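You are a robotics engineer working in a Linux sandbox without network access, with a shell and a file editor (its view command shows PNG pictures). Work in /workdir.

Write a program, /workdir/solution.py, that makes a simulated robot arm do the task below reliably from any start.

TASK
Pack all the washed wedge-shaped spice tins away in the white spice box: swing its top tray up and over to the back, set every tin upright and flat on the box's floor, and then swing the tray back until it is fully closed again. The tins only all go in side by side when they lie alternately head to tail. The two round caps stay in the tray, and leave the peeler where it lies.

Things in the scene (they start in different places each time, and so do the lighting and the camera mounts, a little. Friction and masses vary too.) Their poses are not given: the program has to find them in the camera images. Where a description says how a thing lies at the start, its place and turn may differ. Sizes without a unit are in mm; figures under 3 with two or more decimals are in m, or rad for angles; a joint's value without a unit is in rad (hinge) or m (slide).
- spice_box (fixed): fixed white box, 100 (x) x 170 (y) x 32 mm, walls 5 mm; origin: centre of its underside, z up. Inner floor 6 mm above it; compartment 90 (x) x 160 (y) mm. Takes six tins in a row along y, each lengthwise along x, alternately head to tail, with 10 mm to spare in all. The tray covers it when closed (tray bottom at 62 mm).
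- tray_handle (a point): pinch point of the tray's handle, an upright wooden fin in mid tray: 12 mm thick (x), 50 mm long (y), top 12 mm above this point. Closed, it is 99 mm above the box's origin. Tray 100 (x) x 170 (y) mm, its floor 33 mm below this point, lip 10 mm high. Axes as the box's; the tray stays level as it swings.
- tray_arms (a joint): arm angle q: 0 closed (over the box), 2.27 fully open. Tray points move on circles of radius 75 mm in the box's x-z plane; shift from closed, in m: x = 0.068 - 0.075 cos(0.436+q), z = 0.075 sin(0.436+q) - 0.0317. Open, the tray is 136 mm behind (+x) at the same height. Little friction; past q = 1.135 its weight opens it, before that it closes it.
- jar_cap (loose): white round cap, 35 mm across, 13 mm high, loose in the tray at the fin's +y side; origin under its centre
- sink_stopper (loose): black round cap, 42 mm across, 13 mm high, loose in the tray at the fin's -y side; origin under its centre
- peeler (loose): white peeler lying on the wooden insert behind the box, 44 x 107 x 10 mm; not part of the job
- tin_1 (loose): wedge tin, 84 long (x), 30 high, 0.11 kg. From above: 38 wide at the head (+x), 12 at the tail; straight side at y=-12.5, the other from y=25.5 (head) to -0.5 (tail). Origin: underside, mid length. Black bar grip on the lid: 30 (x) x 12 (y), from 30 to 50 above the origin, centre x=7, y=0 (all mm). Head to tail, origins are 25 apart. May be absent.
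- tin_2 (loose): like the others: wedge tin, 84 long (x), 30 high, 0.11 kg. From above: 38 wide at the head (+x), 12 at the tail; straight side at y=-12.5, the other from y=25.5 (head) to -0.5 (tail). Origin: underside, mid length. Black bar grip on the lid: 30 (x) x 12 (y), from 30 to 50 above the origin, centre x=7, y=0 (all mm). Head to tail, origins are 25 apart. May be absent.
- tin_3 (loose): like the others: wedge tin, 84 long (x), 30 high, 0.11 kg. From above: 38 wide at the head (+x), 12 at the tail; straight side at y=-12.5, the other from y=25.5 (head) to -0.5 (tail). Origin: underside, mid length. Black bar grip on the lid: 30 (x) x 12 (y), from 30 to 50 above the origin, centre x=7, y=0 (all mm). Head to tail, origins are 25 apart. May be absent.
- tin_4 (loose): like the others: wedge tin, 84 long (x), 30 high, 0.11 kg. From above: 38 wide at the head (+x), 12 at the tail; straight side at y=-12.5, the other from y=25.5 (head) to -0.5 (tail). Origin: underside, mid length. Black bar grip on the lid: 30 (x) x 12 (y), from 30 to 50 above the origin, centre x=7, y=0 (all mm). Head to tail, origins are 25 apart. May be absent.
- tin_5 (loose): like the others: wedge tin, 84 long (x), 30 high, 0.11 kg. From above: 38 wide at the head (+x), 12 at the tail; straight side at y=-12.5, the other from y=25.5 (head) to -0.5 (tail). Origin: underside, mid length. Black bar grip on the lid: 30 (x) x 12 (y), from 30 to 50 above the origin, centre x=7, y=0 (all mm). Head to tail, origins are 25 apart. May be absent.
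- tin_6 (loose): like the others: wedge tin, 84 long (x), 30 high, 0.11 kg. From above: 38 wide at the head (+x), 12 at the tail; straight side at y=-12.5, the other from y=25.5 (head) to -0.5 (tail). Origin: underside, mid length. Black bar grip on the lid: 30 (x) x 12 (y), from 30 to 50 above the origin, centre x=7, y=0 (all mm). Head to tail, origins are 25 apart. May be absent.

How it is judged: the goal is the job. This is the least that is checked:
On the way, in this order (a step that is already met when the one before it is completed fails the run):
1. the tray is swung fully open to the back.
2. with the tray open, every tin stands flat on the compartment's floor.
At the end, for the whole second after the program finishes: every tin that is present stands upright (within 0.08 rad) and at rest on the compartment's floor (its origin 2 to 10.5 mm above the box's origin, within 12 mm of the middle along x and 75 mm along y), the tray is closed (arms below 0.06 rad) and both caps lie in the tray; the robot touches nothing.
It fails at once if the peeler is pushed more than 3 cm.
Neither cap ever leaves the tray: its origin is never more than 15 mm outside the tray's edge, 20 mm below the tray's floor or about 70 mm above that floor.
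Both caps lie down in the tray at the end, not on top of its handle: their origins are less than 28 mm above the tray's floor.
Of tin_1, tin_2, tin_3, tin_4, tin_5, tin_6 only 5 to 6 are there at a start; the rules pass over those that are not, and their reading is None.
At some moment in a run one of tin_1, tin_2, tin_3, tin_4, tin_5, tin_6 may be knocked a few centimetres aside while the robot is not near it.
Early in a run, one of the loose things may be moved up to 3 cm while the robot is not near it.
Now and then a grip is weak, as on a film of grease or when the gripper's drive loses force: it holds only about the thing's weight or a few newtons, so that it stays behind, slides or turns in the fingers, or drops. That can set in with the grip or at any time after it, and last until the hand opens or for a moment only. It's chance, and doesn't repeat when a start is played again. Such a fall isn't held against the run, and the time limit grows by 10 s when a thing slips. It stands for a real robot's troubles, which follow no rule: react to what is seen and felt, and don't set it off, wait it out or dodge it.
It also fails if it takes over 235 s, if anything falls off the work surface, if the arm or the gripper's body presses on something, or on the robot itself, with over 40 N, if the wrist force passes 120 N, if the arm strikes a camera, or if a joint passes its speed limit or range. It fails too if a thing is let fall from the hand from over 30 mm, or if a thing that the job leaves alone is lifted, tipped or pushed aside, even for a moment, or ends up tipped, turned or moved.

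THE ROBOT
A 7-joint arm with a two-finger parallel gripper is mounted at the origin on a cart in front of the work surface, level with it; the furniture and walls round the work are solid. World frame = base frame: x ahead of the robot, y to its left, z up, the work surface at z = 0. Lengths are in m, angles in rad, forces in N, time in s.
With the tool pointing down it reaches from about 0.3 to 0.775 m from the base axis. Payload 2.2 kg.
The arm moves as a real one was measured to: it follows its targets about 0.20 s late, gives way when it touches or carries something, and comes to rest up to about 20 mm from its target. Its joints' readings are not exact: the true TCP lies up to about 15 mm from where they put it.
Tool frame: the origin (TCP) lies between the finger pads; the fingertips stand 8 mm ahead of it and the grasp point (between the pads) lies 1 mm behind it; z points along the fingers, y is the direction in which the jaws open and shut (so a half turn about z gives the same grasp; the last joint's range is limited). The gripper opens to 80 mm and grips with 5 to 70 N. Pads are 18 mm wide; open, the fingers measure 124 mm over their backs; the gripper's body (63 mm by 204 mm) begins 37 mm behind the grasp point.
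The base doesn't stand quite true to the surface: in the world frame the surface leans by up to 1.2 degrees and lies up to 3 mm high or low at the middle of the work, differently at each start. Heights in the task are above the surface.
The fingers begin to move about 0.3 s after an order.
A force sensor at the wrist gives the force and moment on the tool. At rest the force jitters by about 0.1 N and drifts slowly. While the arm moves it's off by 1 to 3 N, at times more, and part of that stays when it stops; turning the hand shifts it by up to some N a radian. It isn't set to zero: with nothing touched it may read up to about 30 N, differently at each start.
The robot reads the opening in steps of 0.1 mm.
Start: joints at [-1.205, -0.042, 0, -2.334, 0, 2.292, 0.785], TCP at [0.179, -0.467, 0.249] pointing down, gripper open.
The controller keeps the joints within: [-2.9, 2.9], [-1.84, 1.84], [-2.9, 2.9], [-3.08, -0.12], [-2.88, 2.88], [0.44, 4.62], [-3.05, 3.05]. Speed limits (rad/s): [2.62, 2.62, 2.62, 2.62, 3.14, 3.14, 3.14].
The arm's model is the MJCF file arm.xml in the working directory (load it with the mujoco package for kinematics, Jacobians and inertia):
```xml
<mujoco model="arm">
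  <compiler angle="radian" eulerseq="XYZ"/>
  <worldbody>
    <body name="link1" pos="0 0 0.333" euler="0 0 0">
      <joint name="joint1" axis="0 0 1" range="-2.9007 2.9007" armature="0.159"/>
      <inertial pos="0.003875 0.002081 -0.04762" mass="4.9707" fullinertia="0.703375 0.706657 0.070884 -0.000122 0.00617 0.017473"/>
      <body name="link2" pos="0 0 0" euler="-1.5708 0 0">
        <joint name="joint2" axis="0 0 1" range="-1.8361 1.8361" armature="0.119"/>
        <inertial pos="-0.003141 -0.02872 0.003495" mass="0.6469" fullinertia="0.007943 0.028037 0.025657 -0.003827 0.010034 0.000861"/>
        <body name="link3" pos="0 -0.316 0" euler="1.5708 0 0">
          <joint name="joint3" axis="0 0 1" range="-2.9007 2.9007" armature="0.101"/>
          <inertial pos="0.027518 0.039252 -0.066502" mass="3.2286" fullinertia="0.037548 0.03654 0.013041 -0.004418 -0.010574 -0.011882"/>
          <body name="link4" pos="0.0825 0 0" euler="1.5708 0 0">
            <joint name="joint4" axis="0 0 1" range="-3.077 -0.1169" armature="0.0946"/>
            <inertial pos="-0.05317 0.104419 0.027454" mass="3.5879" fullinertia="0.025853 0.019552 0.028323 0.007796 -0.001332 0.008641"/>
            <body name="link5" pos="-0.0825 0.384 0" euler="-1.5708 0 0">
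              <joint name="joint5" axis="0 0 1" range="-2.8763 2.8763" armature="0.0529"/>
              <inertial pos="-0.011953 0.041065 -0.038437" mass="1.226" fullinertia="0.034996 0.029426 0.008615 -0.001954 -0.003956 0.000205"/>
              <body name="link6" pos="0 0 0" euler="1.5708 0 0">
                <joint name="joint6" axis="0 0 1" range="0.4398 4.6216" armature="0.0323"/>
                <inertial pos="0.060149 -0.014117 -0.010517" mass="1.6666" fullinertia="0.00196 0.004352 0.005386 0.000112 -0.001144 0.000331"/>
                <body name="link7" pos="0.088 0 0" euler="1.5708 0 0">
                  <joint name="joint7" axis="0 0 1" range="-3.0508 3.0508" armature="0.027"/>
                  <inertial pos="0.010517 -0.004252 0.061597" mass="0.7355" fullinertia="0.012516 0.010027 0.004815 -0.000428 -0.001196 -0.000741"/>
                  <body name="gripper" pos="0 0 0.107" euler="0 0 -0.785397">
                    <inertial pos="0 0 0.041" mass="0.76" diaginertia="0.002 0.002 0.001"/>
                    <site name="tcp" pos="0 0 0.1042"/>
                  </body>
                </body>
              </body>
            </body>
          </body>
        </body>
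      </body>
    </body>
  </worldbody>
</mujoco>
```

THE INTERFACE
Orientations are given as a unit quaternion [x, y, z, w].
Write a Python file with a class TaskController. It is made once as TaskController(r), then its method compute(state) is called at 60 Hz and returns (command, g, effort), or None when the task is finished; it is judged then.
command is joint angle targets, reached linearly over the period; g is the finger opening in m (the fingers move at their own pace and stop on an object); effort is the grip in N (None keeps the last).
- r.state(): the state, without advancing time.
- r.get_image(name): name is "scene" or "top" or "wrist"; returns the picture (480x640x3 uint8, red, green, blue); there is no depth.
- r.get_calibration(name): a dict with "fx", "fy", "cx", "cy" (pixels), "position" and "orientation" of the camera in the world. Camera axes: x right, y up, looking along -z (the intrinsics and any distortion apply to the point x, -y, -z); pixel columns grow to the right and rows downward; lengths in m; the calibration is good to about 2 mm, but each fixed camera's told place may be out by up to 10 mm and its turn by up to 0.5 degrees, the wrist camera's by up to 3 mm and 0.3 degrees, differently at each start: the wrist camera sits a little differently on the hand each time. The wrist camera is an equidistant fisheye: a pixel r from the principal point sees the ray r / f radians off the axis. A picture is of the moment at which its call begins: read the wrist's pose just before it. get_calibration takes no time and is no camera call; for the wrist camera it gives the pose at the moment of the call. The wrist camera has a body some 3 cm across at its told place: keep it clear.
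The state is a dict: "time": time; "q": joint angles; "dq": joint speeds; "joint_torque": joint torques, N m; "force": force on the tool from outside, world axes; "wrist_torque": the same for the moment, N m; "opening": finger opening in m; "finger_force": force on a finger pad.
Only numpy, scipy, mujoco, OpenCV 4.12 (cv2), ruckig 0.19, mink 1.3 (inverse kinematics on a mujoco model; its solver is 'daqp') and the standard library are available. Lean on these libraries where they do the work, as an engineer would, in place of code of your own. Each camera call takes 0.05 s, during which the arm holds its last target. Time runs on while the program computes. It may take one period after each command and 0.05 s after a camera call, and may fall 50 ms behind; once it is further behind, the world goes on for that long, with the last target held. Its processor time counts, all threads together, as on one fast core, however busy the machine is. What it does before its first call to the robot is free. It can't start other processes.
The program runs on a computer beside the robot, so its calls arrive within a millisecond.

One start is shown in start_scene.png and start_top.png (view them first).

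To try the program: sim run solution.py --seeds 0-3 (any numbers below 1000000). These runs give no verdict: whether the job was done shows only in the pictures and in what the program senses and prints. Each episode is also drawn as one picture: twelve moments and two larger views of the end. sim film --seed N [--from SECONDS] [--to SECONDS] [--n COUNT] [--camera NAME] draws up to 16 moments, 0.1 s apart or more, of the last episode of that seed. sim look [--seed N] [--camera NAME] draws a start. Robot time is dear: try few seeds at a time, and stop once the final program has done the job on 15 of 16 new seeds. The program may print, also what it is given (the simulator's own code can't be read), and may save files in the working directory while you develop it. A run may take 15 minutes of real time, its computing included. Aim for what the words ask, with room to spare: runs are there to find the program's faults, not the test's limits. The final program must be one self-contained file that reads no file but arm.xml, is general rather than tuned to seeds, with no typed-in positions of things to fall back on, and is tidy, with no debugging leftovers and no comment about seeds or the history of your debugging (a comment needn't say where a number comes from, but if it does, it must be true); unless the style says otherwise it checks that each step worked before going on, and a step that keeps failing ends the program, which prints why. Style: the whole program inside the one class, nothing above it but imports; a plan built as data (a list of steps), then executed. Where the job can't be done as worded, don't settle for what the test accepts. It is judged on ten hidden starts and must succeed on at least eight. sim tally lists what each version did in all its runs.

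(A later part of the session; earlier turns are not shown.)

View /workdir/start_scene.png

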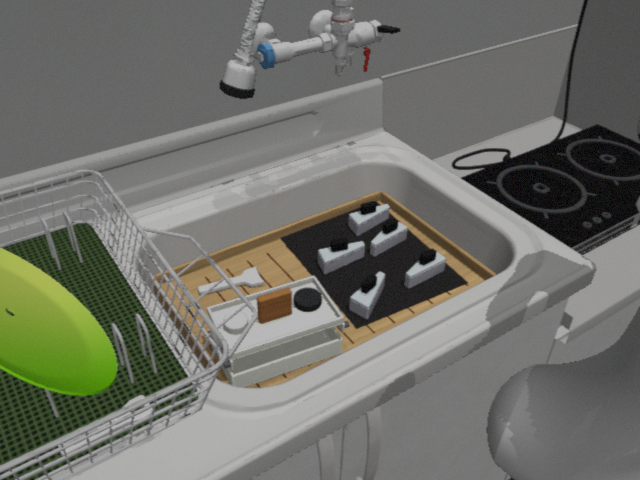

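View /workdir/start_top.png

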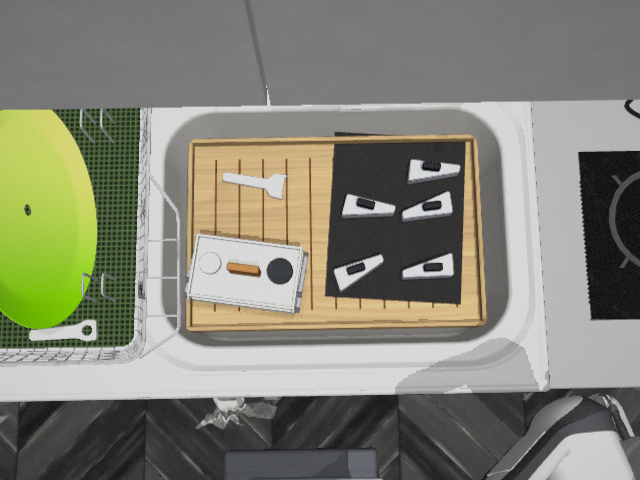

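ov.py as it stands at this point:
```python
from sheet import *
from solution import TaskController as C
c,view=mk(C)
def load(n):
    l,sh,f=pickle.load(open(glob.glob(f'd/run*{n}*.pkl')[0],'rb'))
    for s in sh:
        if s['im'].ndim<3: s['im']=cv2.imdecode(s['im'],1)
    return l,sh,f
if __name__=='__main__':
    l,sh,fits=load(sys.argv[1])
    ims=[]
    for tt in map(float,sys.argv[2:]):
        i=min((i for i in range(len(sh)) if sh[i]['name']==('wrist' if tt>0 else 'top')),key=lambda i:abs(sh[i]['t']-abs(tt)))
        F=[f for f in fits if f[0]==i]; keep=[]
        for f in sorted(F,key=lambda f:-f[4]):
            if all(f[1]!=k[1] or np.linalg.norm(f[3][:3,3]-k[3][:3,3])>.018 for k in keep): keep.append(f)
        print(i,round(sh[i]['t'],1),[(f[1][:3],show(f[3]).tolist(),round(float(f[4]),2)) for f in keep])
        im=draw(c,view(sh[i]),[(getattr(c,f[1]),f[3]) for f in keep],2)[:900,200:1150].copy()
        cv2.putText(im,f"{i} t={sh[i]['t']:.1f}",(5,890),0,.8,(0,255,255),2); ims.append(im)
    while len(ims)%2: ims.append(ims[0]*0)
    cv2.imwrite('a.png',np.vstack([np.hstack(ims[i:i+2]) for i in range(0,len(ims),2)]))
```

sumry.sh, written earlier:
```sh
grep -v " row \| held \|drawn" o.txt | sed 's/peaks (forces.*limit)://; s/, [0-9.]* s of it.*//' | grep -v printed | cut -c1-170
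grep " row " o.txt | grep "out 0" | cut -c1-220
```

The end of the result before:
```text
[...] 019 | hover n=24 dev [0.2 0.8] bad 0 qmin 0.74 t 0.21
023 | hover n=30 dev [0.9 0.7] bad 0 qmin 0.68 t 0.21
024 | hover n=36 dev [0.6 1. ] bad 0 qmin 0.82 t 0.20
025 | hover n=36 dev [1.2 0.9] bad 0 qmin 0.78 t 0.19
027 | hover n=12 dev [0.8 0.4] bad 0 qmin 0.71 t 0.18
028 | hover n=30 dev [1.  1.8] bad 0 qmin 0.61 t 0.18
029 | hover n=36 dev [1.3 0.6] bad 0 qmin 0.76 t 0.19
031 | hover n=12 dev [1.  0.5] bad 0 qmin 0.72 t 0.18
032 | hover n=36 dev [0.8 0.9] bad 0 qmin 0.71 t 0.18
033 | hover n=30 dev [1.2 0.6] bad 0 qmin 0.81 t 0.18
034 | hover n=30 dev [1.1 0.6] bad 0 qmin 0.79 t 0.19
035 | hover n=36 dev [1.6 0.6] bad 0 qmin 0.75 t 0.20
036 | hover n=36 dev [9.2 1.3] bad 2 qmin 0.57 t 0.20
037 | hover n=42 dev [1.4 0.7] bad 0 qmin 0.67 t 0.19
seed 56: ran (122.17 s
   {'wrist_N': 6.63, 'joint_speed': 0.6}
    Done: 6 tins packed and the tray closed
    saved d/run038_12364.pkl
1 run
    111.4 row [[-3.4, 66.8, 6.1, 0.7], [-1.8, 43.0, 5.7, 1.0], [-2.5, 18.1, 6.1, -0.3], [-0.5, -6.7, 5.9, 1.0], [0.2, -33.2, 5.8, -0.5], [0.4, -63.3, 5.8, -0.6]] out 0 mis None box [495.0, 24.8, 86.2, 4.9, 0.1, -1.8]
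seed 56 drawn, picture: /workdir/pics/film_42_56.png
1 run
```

```bash
cd /workdir; cat > lg.py <<'EOF'
from ov import *
log,sh,f=load(sys.argv[1]+'_')
a,b=map(float,sys.argv[2:4])
for st,ref,lag,cmd,I,op in log[::12]:
    if a<st['time']<b: print('%.1f'%st['time'],(ref[:3]*1000).round(1),'op %.4f'%st['opening'],op,'ff %.1f'%st['finger_force'],st['force'].round(1))
EOF
python lg.py 038 6 12; sim film --seed 56 --from 7 --to 12 --n 12 --camera scene
```

```text
6.1 [494.6  28.5 184.7] op 0.0277 0.0 ff 0.0 [15.   5.1 16.8]
6.3 [494.6  28.5 184.7] op 0.0118 0.0 ff 44.9 [15.4  5.  15.2]
6.5 [495.8  28.7 186.3] op 0.0118 0.0 ff 44.9 [15.4  4.9 16.1]
6.7 [501.8  29.4 196.9] op 0.0118 0.0 ff 45.0 [12.7  6.4 14.2]
6.9 [512.3  30.5 208.2] op 0.0118 0.0 ff 45.2 [10.2  5.4 16. ]
7.1 [524.2  31.8 215.9] op 0.0118 0.0 ff 45.1 [10.9  5.9 17.3]
7.3 [536.2  33.1 221.2] op 0.0118 0.0 ff 45.0 [11.6  4.9 17.7]
7.5 [548.2  34.3 224.5] op 0.0118 0.0 ff 44.9 [12.   5.3 18.6]
7.7 [560.2  35.5 226.1] op 0.0118 0.0 ff 44.9 [13.9  4.9 18. ]
7.9 [572.2  36.5 225.9] op 0.0159 0.0 ff 0.3 [14.4  5.5 17.6]
8.1 [584.2  37.6 223.8] op 0.0160 0.0 ff 0.1 [15.3  5.1 17. ]
8.3 [596.2  38.5 219.3] op 0.0118 0.0 ff 45.0 [14.7  5.1 16.2]
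8.5 [607.9  39.3 211.7] op 0.0118 0.0 ff 45.0 [15.7  4.6 17. ]
8.7 [616.5  40.  203.3] op 0.0118 0.0 ff 45.0 [16.8  3.5 16.3]
8.9 [621.6  40.3 196.8] op 0.0118 0.0 ff 45.0 [17.   3.4 16.2]
9.1 [625.   40.5 192. ] op 0.0118 0.0 ff 45.0 [17.1  2.9 15.4]
9.3 [627.2  40.6 188.6] op 0.0118 0.0 ff 45.0 [17.1  3.2 15.2]
9.5 [628.7  40.7 185.7] op 0.0118 0.0 ff 45.0 [17.2  2.9 15.3]
9.7 [629.8  40.7 183.5] op 0.0118 0.0 ff 45.0 [11.3  2.9 20.3]
9.9 [630.9  40.8 181.1] op 0.0118 0.0 ff 45.0 [11.4  2.8 19.9]
10.1 [631.2  40.8 180.5] op 0.0118 0.0 ff 45.0 [11.1  3.  20.1]
10.3 [631.2  40.8 180.5] op 0.0118 0.0 ff 45.0 [11.3  2.9 20.3]
10.5 [631.4  37.1 182.5] op 0.0118 0.04 ff 45.0 [11.1  2.8 20.1]
10.7 [631.4  37.1 182.5] op 0.0118 0.04 ff 45.0 [11.1  5.  20. ]
10.9 [631.4  37.1 182.5] op 0.0243 0.04 ff 0.0 [15.1  4.8 16.9]
11.1 [631.4  37.1 182.6] op 0.0392 0.04 ff 0.0 [15.1  5.1 16.8]
11.3 [631.4  37.6 192.6] op 0.0400 0.04 ff 0.0 [14.8  4.9 16.1]
11.5 [631.5  38.7 220.9] op 0.0400 0.04 ff 0.0 [15.4  5.5 15.7]
11.7 [631.1  39.4 240.2] op 0.0400 0.045 ff 0.0 [15.1  5.  17.7]
11.9 [630.1  39.5 240.8] op 0.0400 0.045 ff 0.0 [15.   4.7 16.7]
picture: /workdir/pics/part_2_56.png
```

```bash
cd /workdir; cat > trayslip.py <<'EOF'

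Base3=TaskController
class TaskController(Base3):
    # test harness: no pinch on the handle for the whole swing
    def __init__(s,r):
        s.loose=False; super().__init__(r); s.plan=[p for p in s.plan if not p[0].startswith('fill')]
    def grip(s,width,thing):
        yield from super().grip(width,thing)
        s.loose=True
    def compute(s,st):
        out=super().compute(st)
        if out is not None and s.opening>0: s.loose=False
        if out is not None and s.loose: return out[0],0.0128,out[2]
        return out
EOF
cat solution.py wrap.py trayslip.py > wt.py; sim run wt.py --seeds 56 > o.txt; bash sumry.sh; tail -2 o.txt; python lg.py 039 6 11
```

```text
seed 56: ran (26.06 s
   {'wrist_N': 6.59, 'joint_speed': 0.38}
    Done: 0 tins packed and the tray closed
    saved d/run039_18974.pkl
1 run
seed 56 drawn, picture: /workdir/pics/film_43_56.png
1 run
6.1 [494.6  28.5 184.7] op 0.0277 0.0 ff 0.0 [15.   5.  16.8]
6.3 [494.6  28.5 184.7] op 0.0118 0.0 ff 44.9 [15.4  5.1 15. ]
6.5 [495.8  28.7 186.3] op 0.0118 0.0 ff 44.9 [15.4  4.9 16.1]
6.7 [501.8  29.4 196.9] op 0.0121 0.0 ff 5.2 [13.4  6.1 14. ]
6.9 [512.3  30.6 208.2] op 0.0128 0.0 ff 1.6 [11.8  5.5 15.2]
7.1 [524.2  31.8 215.9] op 0.0128 0.0 ff 2.3 [10.4  5.9 17.6]
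7.3 [536.2  33.1 221.2] op 0.0128 0.0 ff 1.7 [11.3  5.  17.9]
7.5 [548.2  34.3 224.5] op 0.0128 0.0 ff 1.2 [12.4  5.6 18.8]
7.7 [560.2  35.5 226. ] op 0.0128 0.0 ff 0.7 [13.9  4.9 18. ]
7.9 [572.2  36.6 225.9] op 0.0128 0.0 ff 0.3 [14.5  5.3 17.7]
8.1 [584.2  37.6 223.8] op 0.0128 0.0 ff 0.1 [15.3  4.8 16.6]
8.3 [596.2  38.5 219.3] op 0.0128 0.0 ff 0.1 [15.3  5.4 16.7]
8.5 [607.9  39.4 211.7] op 0.0128 0.0 ff 0.4 [16.   4.7 16.7]
8.7 [616.5  40.  203.2] op 0.0128 0.0 ff 0.7 [17.   4.1 16.5]
8.9 [621.6  40.3 196.8] op 0.0128 0.0 ff 0.9 [17.2  3.4 16.3]
9.1 [625.1  40.5 192. ] op 0.0128 0.0 ff 1.0 [17.1  3.1 15.5]
9.3 [627.2  40.6 188.5] op 0.0128 0.0 ff 1.0 [17.3  3.5 15.5]
9.5 [628.7  40.7 185.7] op 0.0128 0.0 ff 1.1 [17.7  3.3 15.6]
9.7 [629.8  40.7 183.5] op 0.0128 0.0 ff 0.2 [15.4  5.1 17.1]
9.9 [630.9  40.8 181.1] op 0.0128 0.0 ff 0.1 [15.2  4.9 17.1]
10.1 [631.2  40.8 180.5] op 0.0128 0.0 ff 0.0 [15.3  5.  17.1]
10.3 [631.2  40.8 180.5] op 0.0128 0.0 ff 0.0 [15.1  5.1 16.9]
10.5 [631.   37.4 179.6] op 0.0128 0.04 ff 0.0 [15.1  5.1 16.8]
10.7 [631.   37.4 179.6] op 0.0128 0.04 ff 0.0 [15.1  5.1 17. ]
10.9 [631.   37.4 179.6] op 0.0253 0.04 ff 0.0 [15.2  4.8 16.8]
```

```bash
cd /workdir; sed -i 's/^WINDOW=.*/WINDOW=(1.2,4.5)/' drop.py; cat solution.py wrap.py drop.py > wd.py; sim run wd.py --seeds 57,58 > o.txt; cut -c1-190 o.txt | grep -v " held "
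```

```text
seed 57: ran (39.63 s, 8.3 s of it while the program computed)
  peaks (forces smoothed over 0.04 s; joint_speed as a share of its limit): {'wrist_N': 7.34, 'joint_speed': 0.5}
  printed:
    13.7 row [] out 6 mis None box [501.6, 29.7, 90.1, -2.5, -0.9, -0.5]
      DROP order 24.5 [-0.1, -9.4, 51.5, 179.8, -0.1, -0.0]
    27.8 row [] out 5 mis [-5.6, -18.4, 25.1, -155.6, -9.0, -90.4] box [501.7, 29.8, 90.0, -2.6, -0.6, -0.4]
    27.8 s, fill place 1: the tin slipped from the fingers
    29.8 row [] out 5 mis [-5.6, -18.4, 24.9, -155.7, -9.1, -90.4] box [501.6, 29.7, 90.0, -2.5, -0.8, -0.4]
    29.8 s, fill place 1: a tin lies on its side, and this program cannot stand it up
    31.2 row [] out 5 mis [-5.7, -18.4, 24.9, -155.6, -9.8, -90.4] box [501.6, 29.7, 90.0, -2.5, -0.8, -0.4]
    31.2 s, fill place 1: a tin lies on its side, and this program cannot stand it up
    32.6 row [] out 5 mis [-5.8, -18.7, 24.9, -155.5, -9.8, -90.9] box [501.6, 29.8, 90.0, -2.5, -0.8, -0.8]
    32.6 s, fill place 1: a tin lies on its side, and this program cannot stand it up
    34.2 row [] out 5 mis [-5.6, -18.4, 25.3, -155.6, -9.6, -90.6] box [501.7, 29.7, 90.1, -2.6, -0.9, -0.5]
    34.2 s, fill place 1: a tin lies on its side, and this program cannot stand it up
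    36.0 row [] out 5 mis [-5.6, -18.4, 25.5, -155.6, -9.7, -90.7] box [501.6, 29.7, 90.1, -2.5, -0.9, -0.4]
    36.0 s, fill place 1: a tin lies on its side, and this program cannot stand it up
    37.4 row [] out 5 mis [-5.6, -18.4, 24.7, -155.7, -9.1, -90.6] box [501.6, 29.7, 90.1, -2.5, -0.8, -0.5]
    37.4 s, fill place 1: a tin lies on its side, and this program cannot stand it up
    Stopped: could not fill place 1 in 7 attempts: a tin lies on its side, and this program cannot stand it up
    saved d/run041_93732.pkl
seed 58: ran (40.83 s, 7.84 s of it while the program computed)
  peaks (forces smoothed over 0.04 s; joint_speed as a share of its limit): {'wrist_N': 8.73, 'joint_speed': 0.41}
  printed:
    15.3 row [] out 5 mis None box [478.2, -206.4, 85.0, -170.7, -0.5, 0.6]
      DROP order 25.1 [0.4, -7.2, 57.9, -179.9, 0.0, -0.1]
    28.7 row [] out 4 mis [-7.2, -17.8, 19.1, -143.2, -15.8, -90.8] box [478.4, -206.6, 85.1, -170.6, -0.5, 0.3]
    28.7 s, fill place 1: the tin slipped from the fingers
    31.1 row [] out 4 mis [-7.3, -17.7, 19.1, -143.2, -16.0, -90.5] box [478.3, -206.5, 84.9, -170.7, -0.3, 0.4]
    31.1 s, fill place 1: a tin lies on its side, and this program cannot stand it up
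    32.6 row [] out 4 mis [-7.3, -17.5, 19.0, -143.2, -16.3, -90.3] box [478.2, -206.3, 85.0, -170.7, -0.4, 0.7]
    32.6 s, fill place 1: a tin lies on its side, and this program cannot stand it up
    34.5 row [] out 4 mis [-7.2, -17.7, 19.1, -143.3, -15.8, -90.5] box [478.5, -206.5, 84.9, -170.6, -0.2, 0.4]
    34.5 s, fill place 1: a tin lies on its side, and this program cannot stand it up
    36.0 row [] out 4 mis [-7.2, -17.7, 18.9, -143.2, -15.9, -90.5] box [478.4, -206.4, 85.0, -170.6, -0.1, 0.3]
    36.0 s, fill place 1: a tin lies on its side, and this program cannot stand it up
    37.3 row [] out 4 mis [-7.0, -17.6, 20.5, -143.3, -15.8, -90.9] box [478.3, -206.3, 85.0, -170.7, -0.3, 0.4]
    37.3 s, fill place 1: a tin lies on its side, and this program cannot stand it up
    38.6 row [] out 4 mis [-7.2, -17.5, 19.1, -143.2, -16.2, -90.4] box [478.3, -206.3, 85.0, -170.7, -0.3, 0.6]
    38.6 s, fill place 1: a tin lies on its side, and this program cannot stand it up
    Stopped: could not fill place 1 in 7 attempts: a tin lies on its side, and this program cannot stand it up
    saved d/run040_38183.pkl
seed 57 drawn, picture: /workdir/pics/film_45_57.png
seed 58 drawn, picture: /workdir/pics/film_45_58.png
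2 run
```

```bash
cd /workdir; python lg.py 040 24 27; sim film --seed 58 --from 25.3 --to 26.4 --n 12 --camera wrist; cat slips.py; python slips.py $(seq -f %03g 13 38) 2>&1 | tail -40
```

```text
24.1 [466.9 -64.5 187.7] op 0.0296 0.0 ff 45.0 [ 6.  22.1 -7.6]
24.3 [ 471.9 -107.4  187.9] op 0.0296 0.0 ff 45.0 [ 5.7 20.4 -7.4]
24.5 [ 476.9 -151.4  188.2] op 0.0296 0.0 ff 45.0 [ 6.6 21.5 -7.8]
24.7 [ 481.9 -186.4  188.5] op 0.0296 0.0 ff 45.0 [ 6.9 19.  -8.1]
24.9 [ 486.1 -196.4  188.7] op 0.0296 0.0 ff 45.0 [ 6.6 19.5 -8.1]
25.1 [ 486.2 -196.5  188.8] op 0.0296 0.0 ff 45.0 [ 6.1 20.3 -7.8]
25.5 [ 486.3 -196.2  185.8] op 0.0329 0.0 ff 0.0 [ 6.3 20.4 -6.5]
25.7 [ 486.7 -195.   174.4] op 0.0348 0.0 ff 0.0 [ 6.4 20.1 -5.8]
25.9 [ 486.8 -194.7  171.1] op 0.0170 0.0 ff 0.0 [ 6.1 19.9 -7. ]
26.1 [ 486.8 -194.7  171.1] op 0.0009 0.0 ff 0.0 [ 6.3 20.4 -6.4]
26.3 [ 486.8 -194.7  171.1] op 0.0005 0.0 ff 0.0 [ 6.6 20.3 -6.5]
26.5 [ 486.8 -194.7  171.1] op 0.0005 0.0 ff 0.0 [ 6.6 20.2 -6.5]
26.7 [ 486.8 -194.7  171.1] op 0.0005 0.0 ff 0.0 [ 6.5 20.3 -6.4]
26.9 [ 486.8 -194.7  171.2] op 0.0005 0.0 ff 0.0 [ 6.4 20.2 -6.2]
picture: /workdir/pics/part_3_58.png
from ov import *
for n in sys.argv[1:]:
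    l,sh,f=load(n)
    t=np.array([x[0]['time'] for x in l]);op=np.array([x[0]['opening'] for x in l]);g=np.array([x[5] for x in l]);ff=np.array([x[0]['finger_force'] for x in l]);ref=np.array([x[1] for x in l])
    st=np.flatnonzero((g[1:]==0)&(g[:-1]>0))+1
    for a in st:
        b=a+np.argmax(g[a:]>0) if (g[a:]>0).any() else len(g)-1
        s=slice(a+55,b); 
        if b-a<60: continue
        lost=np.flatnonzero(op[s]<op[a+55]-.003)
        if len(lost) or ff[s].min()<35 or op[a+55]<.008:
            k=a+55+(lost[0] if len(lost) else np.argmin(ff[s]))
            print(n,'grip %.1f-%.1f'%(t[a],t[b]),'width',op[a+55].round(4),'event %.1f'%t[k],'lost' if len(lost) else 'kept','moved',((ref[k]-ref[a])[:3]*1000).round(),'ff',ff[max(a+45,k-60):k+10:10].round(1))
014 grip 33.1-38.2 width 0.0296 event 36.2 kept moved [ 1.  0. 36.] ff [45.  45.  45.  45.  45.  45.   6.1]
014 grip 44.8-50.0 width 0.0296 event 49.8 kept moved [ 0.  0. -1.] ff [25.1 25.1 25.1 25.1 25.1 25.1 25.1]
014 grip 56.6-61.9 width 0.0296 event 61.7 kept moved [ 0. -0. -1.] ff [45.  28.  26.8 26.8 26.8 26.8 26.8]
018 grip 19.3-23.6 width 0.0296 event 22.6 lost moved [17. 46. 62.] ff [45.  45.  45.  45.   3.9  0.   0. ]
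018 grip 41.7-49.9 width 0.0295 event 45.0 lost moved [-53. 112.  61.] ff [45.  45.  45.  45.   7.5  0.   0. ]
019 grip 18.8-23.6 width 0.0296 event 22.7 lost moved [-69. 171.  62.] ff [45.  45.  45.  45.   3.2  0.   0. ]
019 grip 45.6-50.4 width 0.0296 event 49.8 lost moved [-170.  135.   60.] ff [45.  45.  45.  45.   3.3  0.   0. ]
019 grip 69.6-74.2 width 0.0295 event 73.6 lost moved [ 83. 232.  65.] ff [45.  45.  45.  45.   7.5  0.   0. ]
019 grip 93.5-98.2 width 0.0296 event 97.1 lost moved [-149.  244.   62.] ff [45. 45. 45. 45.  4.  0.  0.]
023 grip 66.4-68.9 width 0.0301 event 67.5 lost moved [ 0.  0. 31.] ff [8.  2.9 2.9 0. ]
024 grip 18.9-25.8 width 0.0295 event 21.6 kept moved [-42.   5.  59.] ff [45.  45.  45.  45.  45.  45.   9.7]
025 grip 49.8-52.3 width 0.03 event 51.0 lost moved [ 0.  0. 31.] ff [5.4 4.3 4.3 0. ]
025 grip 108.5-111.0 width 0.03 event 109.7 lost moved [ 0.  0. 33.] ff [5.1 3.3 3.3 0. ]
027 grip 35.0-38.1 width 0.03 event 36.2 lost moved [ 0.  0. 31.] ff [6.1 5.6 5.6 0. ]
028 grip 34.5-37.5 width 0.0296 event 35.8 lost moved [ 0.  0. 49.] ff [45.  45.  45.   9.6  0. ]
028 grip 124.8-133.1 width 0.0296 event 126.8 kept moved [-0. -0. 52.] ff [45.  45.  45.  45.  45.  45.   8.6]
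030 grip 3.1-30.1 width 0.0227 event 4.4 lost moved [ -14. -108.  -18.] ff [0. 0. 0.]
034 grip 34.8-37.9 width 0.03 event 36.0 lost moved [ 0.  0. 31.] ff [4.  2.7 2.6 0. ]
034 grip 113.8-116.6 width 0.0119 event 116.2 kept moved [  4. -73.  -5.] ff [7.1 7.1 7.1 7.1 7.1 7.1 7.1]
038 grip 5.6-10.4 width 0.0118 event 8.2 kept moved [95.  9. 38.] ff [45.  45.  44.9 44.9  0.4  0.2  0. ]
038 grip 114.0-118.8 width 0.0118 event 116.3 kept moved [-80.  -5.  42.] ff [45.  45.  45.   0.8  0.7  0.6  0.1]
```

View /workdir/pics/part_3_58.png

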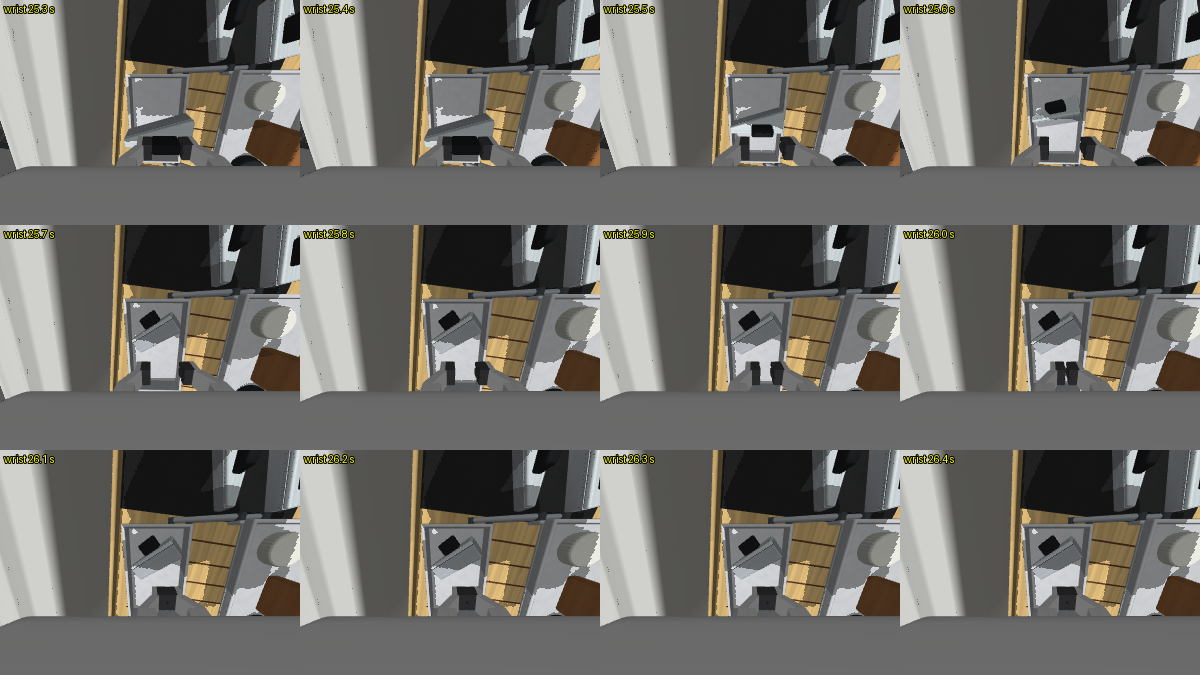

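```bash
cd /workdir; cat > drop.py <<'EOF'

Base2=TaskController
class TaskController(Base2):
    # test harness: lets a tin go during the lift, or during the descent into the box
    def __init__(s,r):
        s.at=None; s.n=0; s.arm=None; super().__init__(r)
    def pack_one(s):
        s.n+=1; s.arm={1:'lift',3:'down',5:'down',7:'lift'}.get(s.n)
        yield from super().pack_one()
    def compute(s,st):
        out=super().compute(st)
        if out is not None and s.arm and s.held is not None and st['opening']>.025:
            T=np.linalg.inv(s.box)@s.tool()@s.held; vz=s.ref.current_velocity[2]; inb=s.in_box(s.box@T)
            if (s.arm=='lift' and not inb and T[2,3]>.015 and vz>0) or (s.arm=='down' and inb and T[2,3]<.0395 and vz<-.02):
                s.at=st['time']; s.arm=None; print('  DROP order %.1f'%st['time'],show(T))
        if out is not None and s.at is not None and st['time']<s.at+.2: return out[0],0.036,out[2]
        return out
EOF
cat solution.py wrap.py drop.py > wd.py; sim run wd.py --seeds 58 > o.txt; cut -c1-190 o.txt | grep -v " held "
```

```text
seed 58: ran (182.51 s, 9.38 s of it while the program computed)
  peaks (forces smoothed over 0.04 s; joint_speed as a share of its limit): {'wrist_N': 8.5, 'joint_speed': 0.53}
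  printed:
    15.2 row [] out 5 mis None box [478.2, -206.4, 85.0, -170.7, -0.5, 0.6]
      DROP order 21.6 [-7.4, -166.5, 16.5, -90.3, -0.8, -1.1]
    26.4 row [] out 5 mis None box [478.3, -206.4, 85.0, -170.7, -0.4, 0.7]
    26.4 s, fill place 1: the grip on the tin went weak
    40.9 row [[-0.5, -8.0, 5.7, 0.1]] out 4 mis None box [478.6, -206.7, 85.0, -170.6, -0.3, 0.2]
      DROP order 52.0 [0.8, -43.2, 39.0, 0.0, 0.0, -0.1]
    60.6 row [[-0.6, -7.8, 5.6, 0.0]] out 4 mis None box [478.4, -206.6, 85.0, -170.7, -0.3, 0.2]
    60.6 s, fill place 2: the tin met something on its way down
    70.6 row [[-0.5, -7.7, 5.7, 0.1]] out 4 mis None box [478.2, -206.2, 85.3, -170.6, -0.3, 0.2]
    70.6 s, fill place 2: the grip on the tin went weak
      DROP order 79.9 [1.1, -42.5, 39.0, 0.0, -0.1, -0.0]
    83.2 row [[-0.5, -7.9, 5.7, 0.1], [3.2, -38.1, 6.1, -0.0]] out 3 mis None box [478.4, -206.6, 85.0, -170.7, -0.3, 0.2]
    96.5 row [[-3.5, 17.2, 5.9, -0.2], [-2.3, -8.0, 5.6, -0.8]] out 3 mis None box [478.3, -206.7, 84.7, -170.7, -0.3, 0.2]
    96.5 s, fill place 3: the tin is not in its place in the row
      DROP order 102.7 [-179.5, -148.8, 16.2, 104.1, -0.8, -0.9]
    107.3 row [[-3.4, 16.6, 6.0, 1.3], [-2.4, -7.7, 5.8, -0.1]] out 3 mis None box [478.2, -206.4, 84.9, -170.7, -0.3, 0.3]
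    107.3 s, fill place 3: the grip on the tin went weak
    123.4 row [[-3.5, 42.7, 6.1, 1.0], [-1.5, 17.5, 5.9, 2.1], [-2.9, -8.3, 6.0, 0.4]] out 2 mis None box [478.3, -206.8, 84.6, -170.7, -0.3, 0.3]
    147.8 row [[-3.7, 67.1, 6.0, 0.2], [-1.5, 42.0, 5.9, 1.6], [-3.8, 16.8, 5.8, -0.3], [-2.4, -7.9, 5.7, -0.2]] out 1 mis None box [478.3, -206.7, 84.6, -170.7, -0.3, 0.3]
    171.4 row [[-3.6, 67.7, 6.1, 0.8], [-1.6, 43.6, 6.0, -0.1], [-3.8, 17.5, 5.8, 0.0], [-2.6, -7.4, 6.0, -0.6], [-1.0, -33.8, 5.7, -0.0]] out 0 mis None box [478.3, -206.5, 84.5, -170.7, -0
    Done: 5 tins packed and the tray closed
    saved d/run042_87165.pkl
seed 58 drawn, picture: /workdir/pics/film_46_58.png
1 run
```

```bash
cd /workdir; md5sum solution.py; sim run solution.py --seeds 100-103 | cut -c1-200
```

```text
a4b7122474a1aeca3f9096b0270efdce  solution.py
seed 100: ran (137.26 s, 7.14 s of it while the program computed)
  peaks (forces smoothed over 0.04 s; joint_speed as a share of its limit): {'wrist_N': 7.94, 'joint_speed': 0.8}
  printed:
    Done: 6 tins packed and the tray closed
seed 101: ran (149.42 s, 6.89 s of it while the program computed)
  peaks (forces smoothed over 0.04 s; joint_speed as a share of its limit): {'wrist_N': 8.04, 'joint_speed': 0.56}
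  printed:
    Done: 6 tins packed and the tray closed
seed 102: ran (113.07 s, 5.07 s of it while the program computed)
  peaks (forces smoothed over 0.04 s; joint_speed as a share of its limit): {'wrist_N': 7.84, 'joint_speed': 0.55}
  printed:
    Done: 5 tins packed and the tray closed
seed 103: ran (5.46 s, 0.28 s of it while the program computed)
  peaks (forces smoothed over 0.04 s; joint_speed as a share of its limit): {'wrist_N': 1.65, 'joint_speed': 0.38}
  printed:
    3.2 s, measure the closed box: the tray's handle is not to be seen
    3.5 s, measure the closed box: the tray's handle is not to be seen
    3.7 s, measure the closed box: the tray's handle is not to be seen
    3.9 s, measure the closed box: the tray's handle is not to be seen
    4.1 s, measure the closed box: the tray's handle is not to be seen
    Stopped: could not measure the closed box in 5 attempts: the tray's handle is not to be seen
seed 100 drawn, picture: /workdir/pics/film_50_100.png
seed 101 drawn, picture: /workdir/pics/film_50_101.png
seed 102 drawn, picture: /workdir/pics/film_50_102.png
seed 103 drawn, picture: /workdir/pics/film_50_103.png
4 run
```

View /workdir/pics/film_50_103.png

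View /workdir/pics/film_50_100.png

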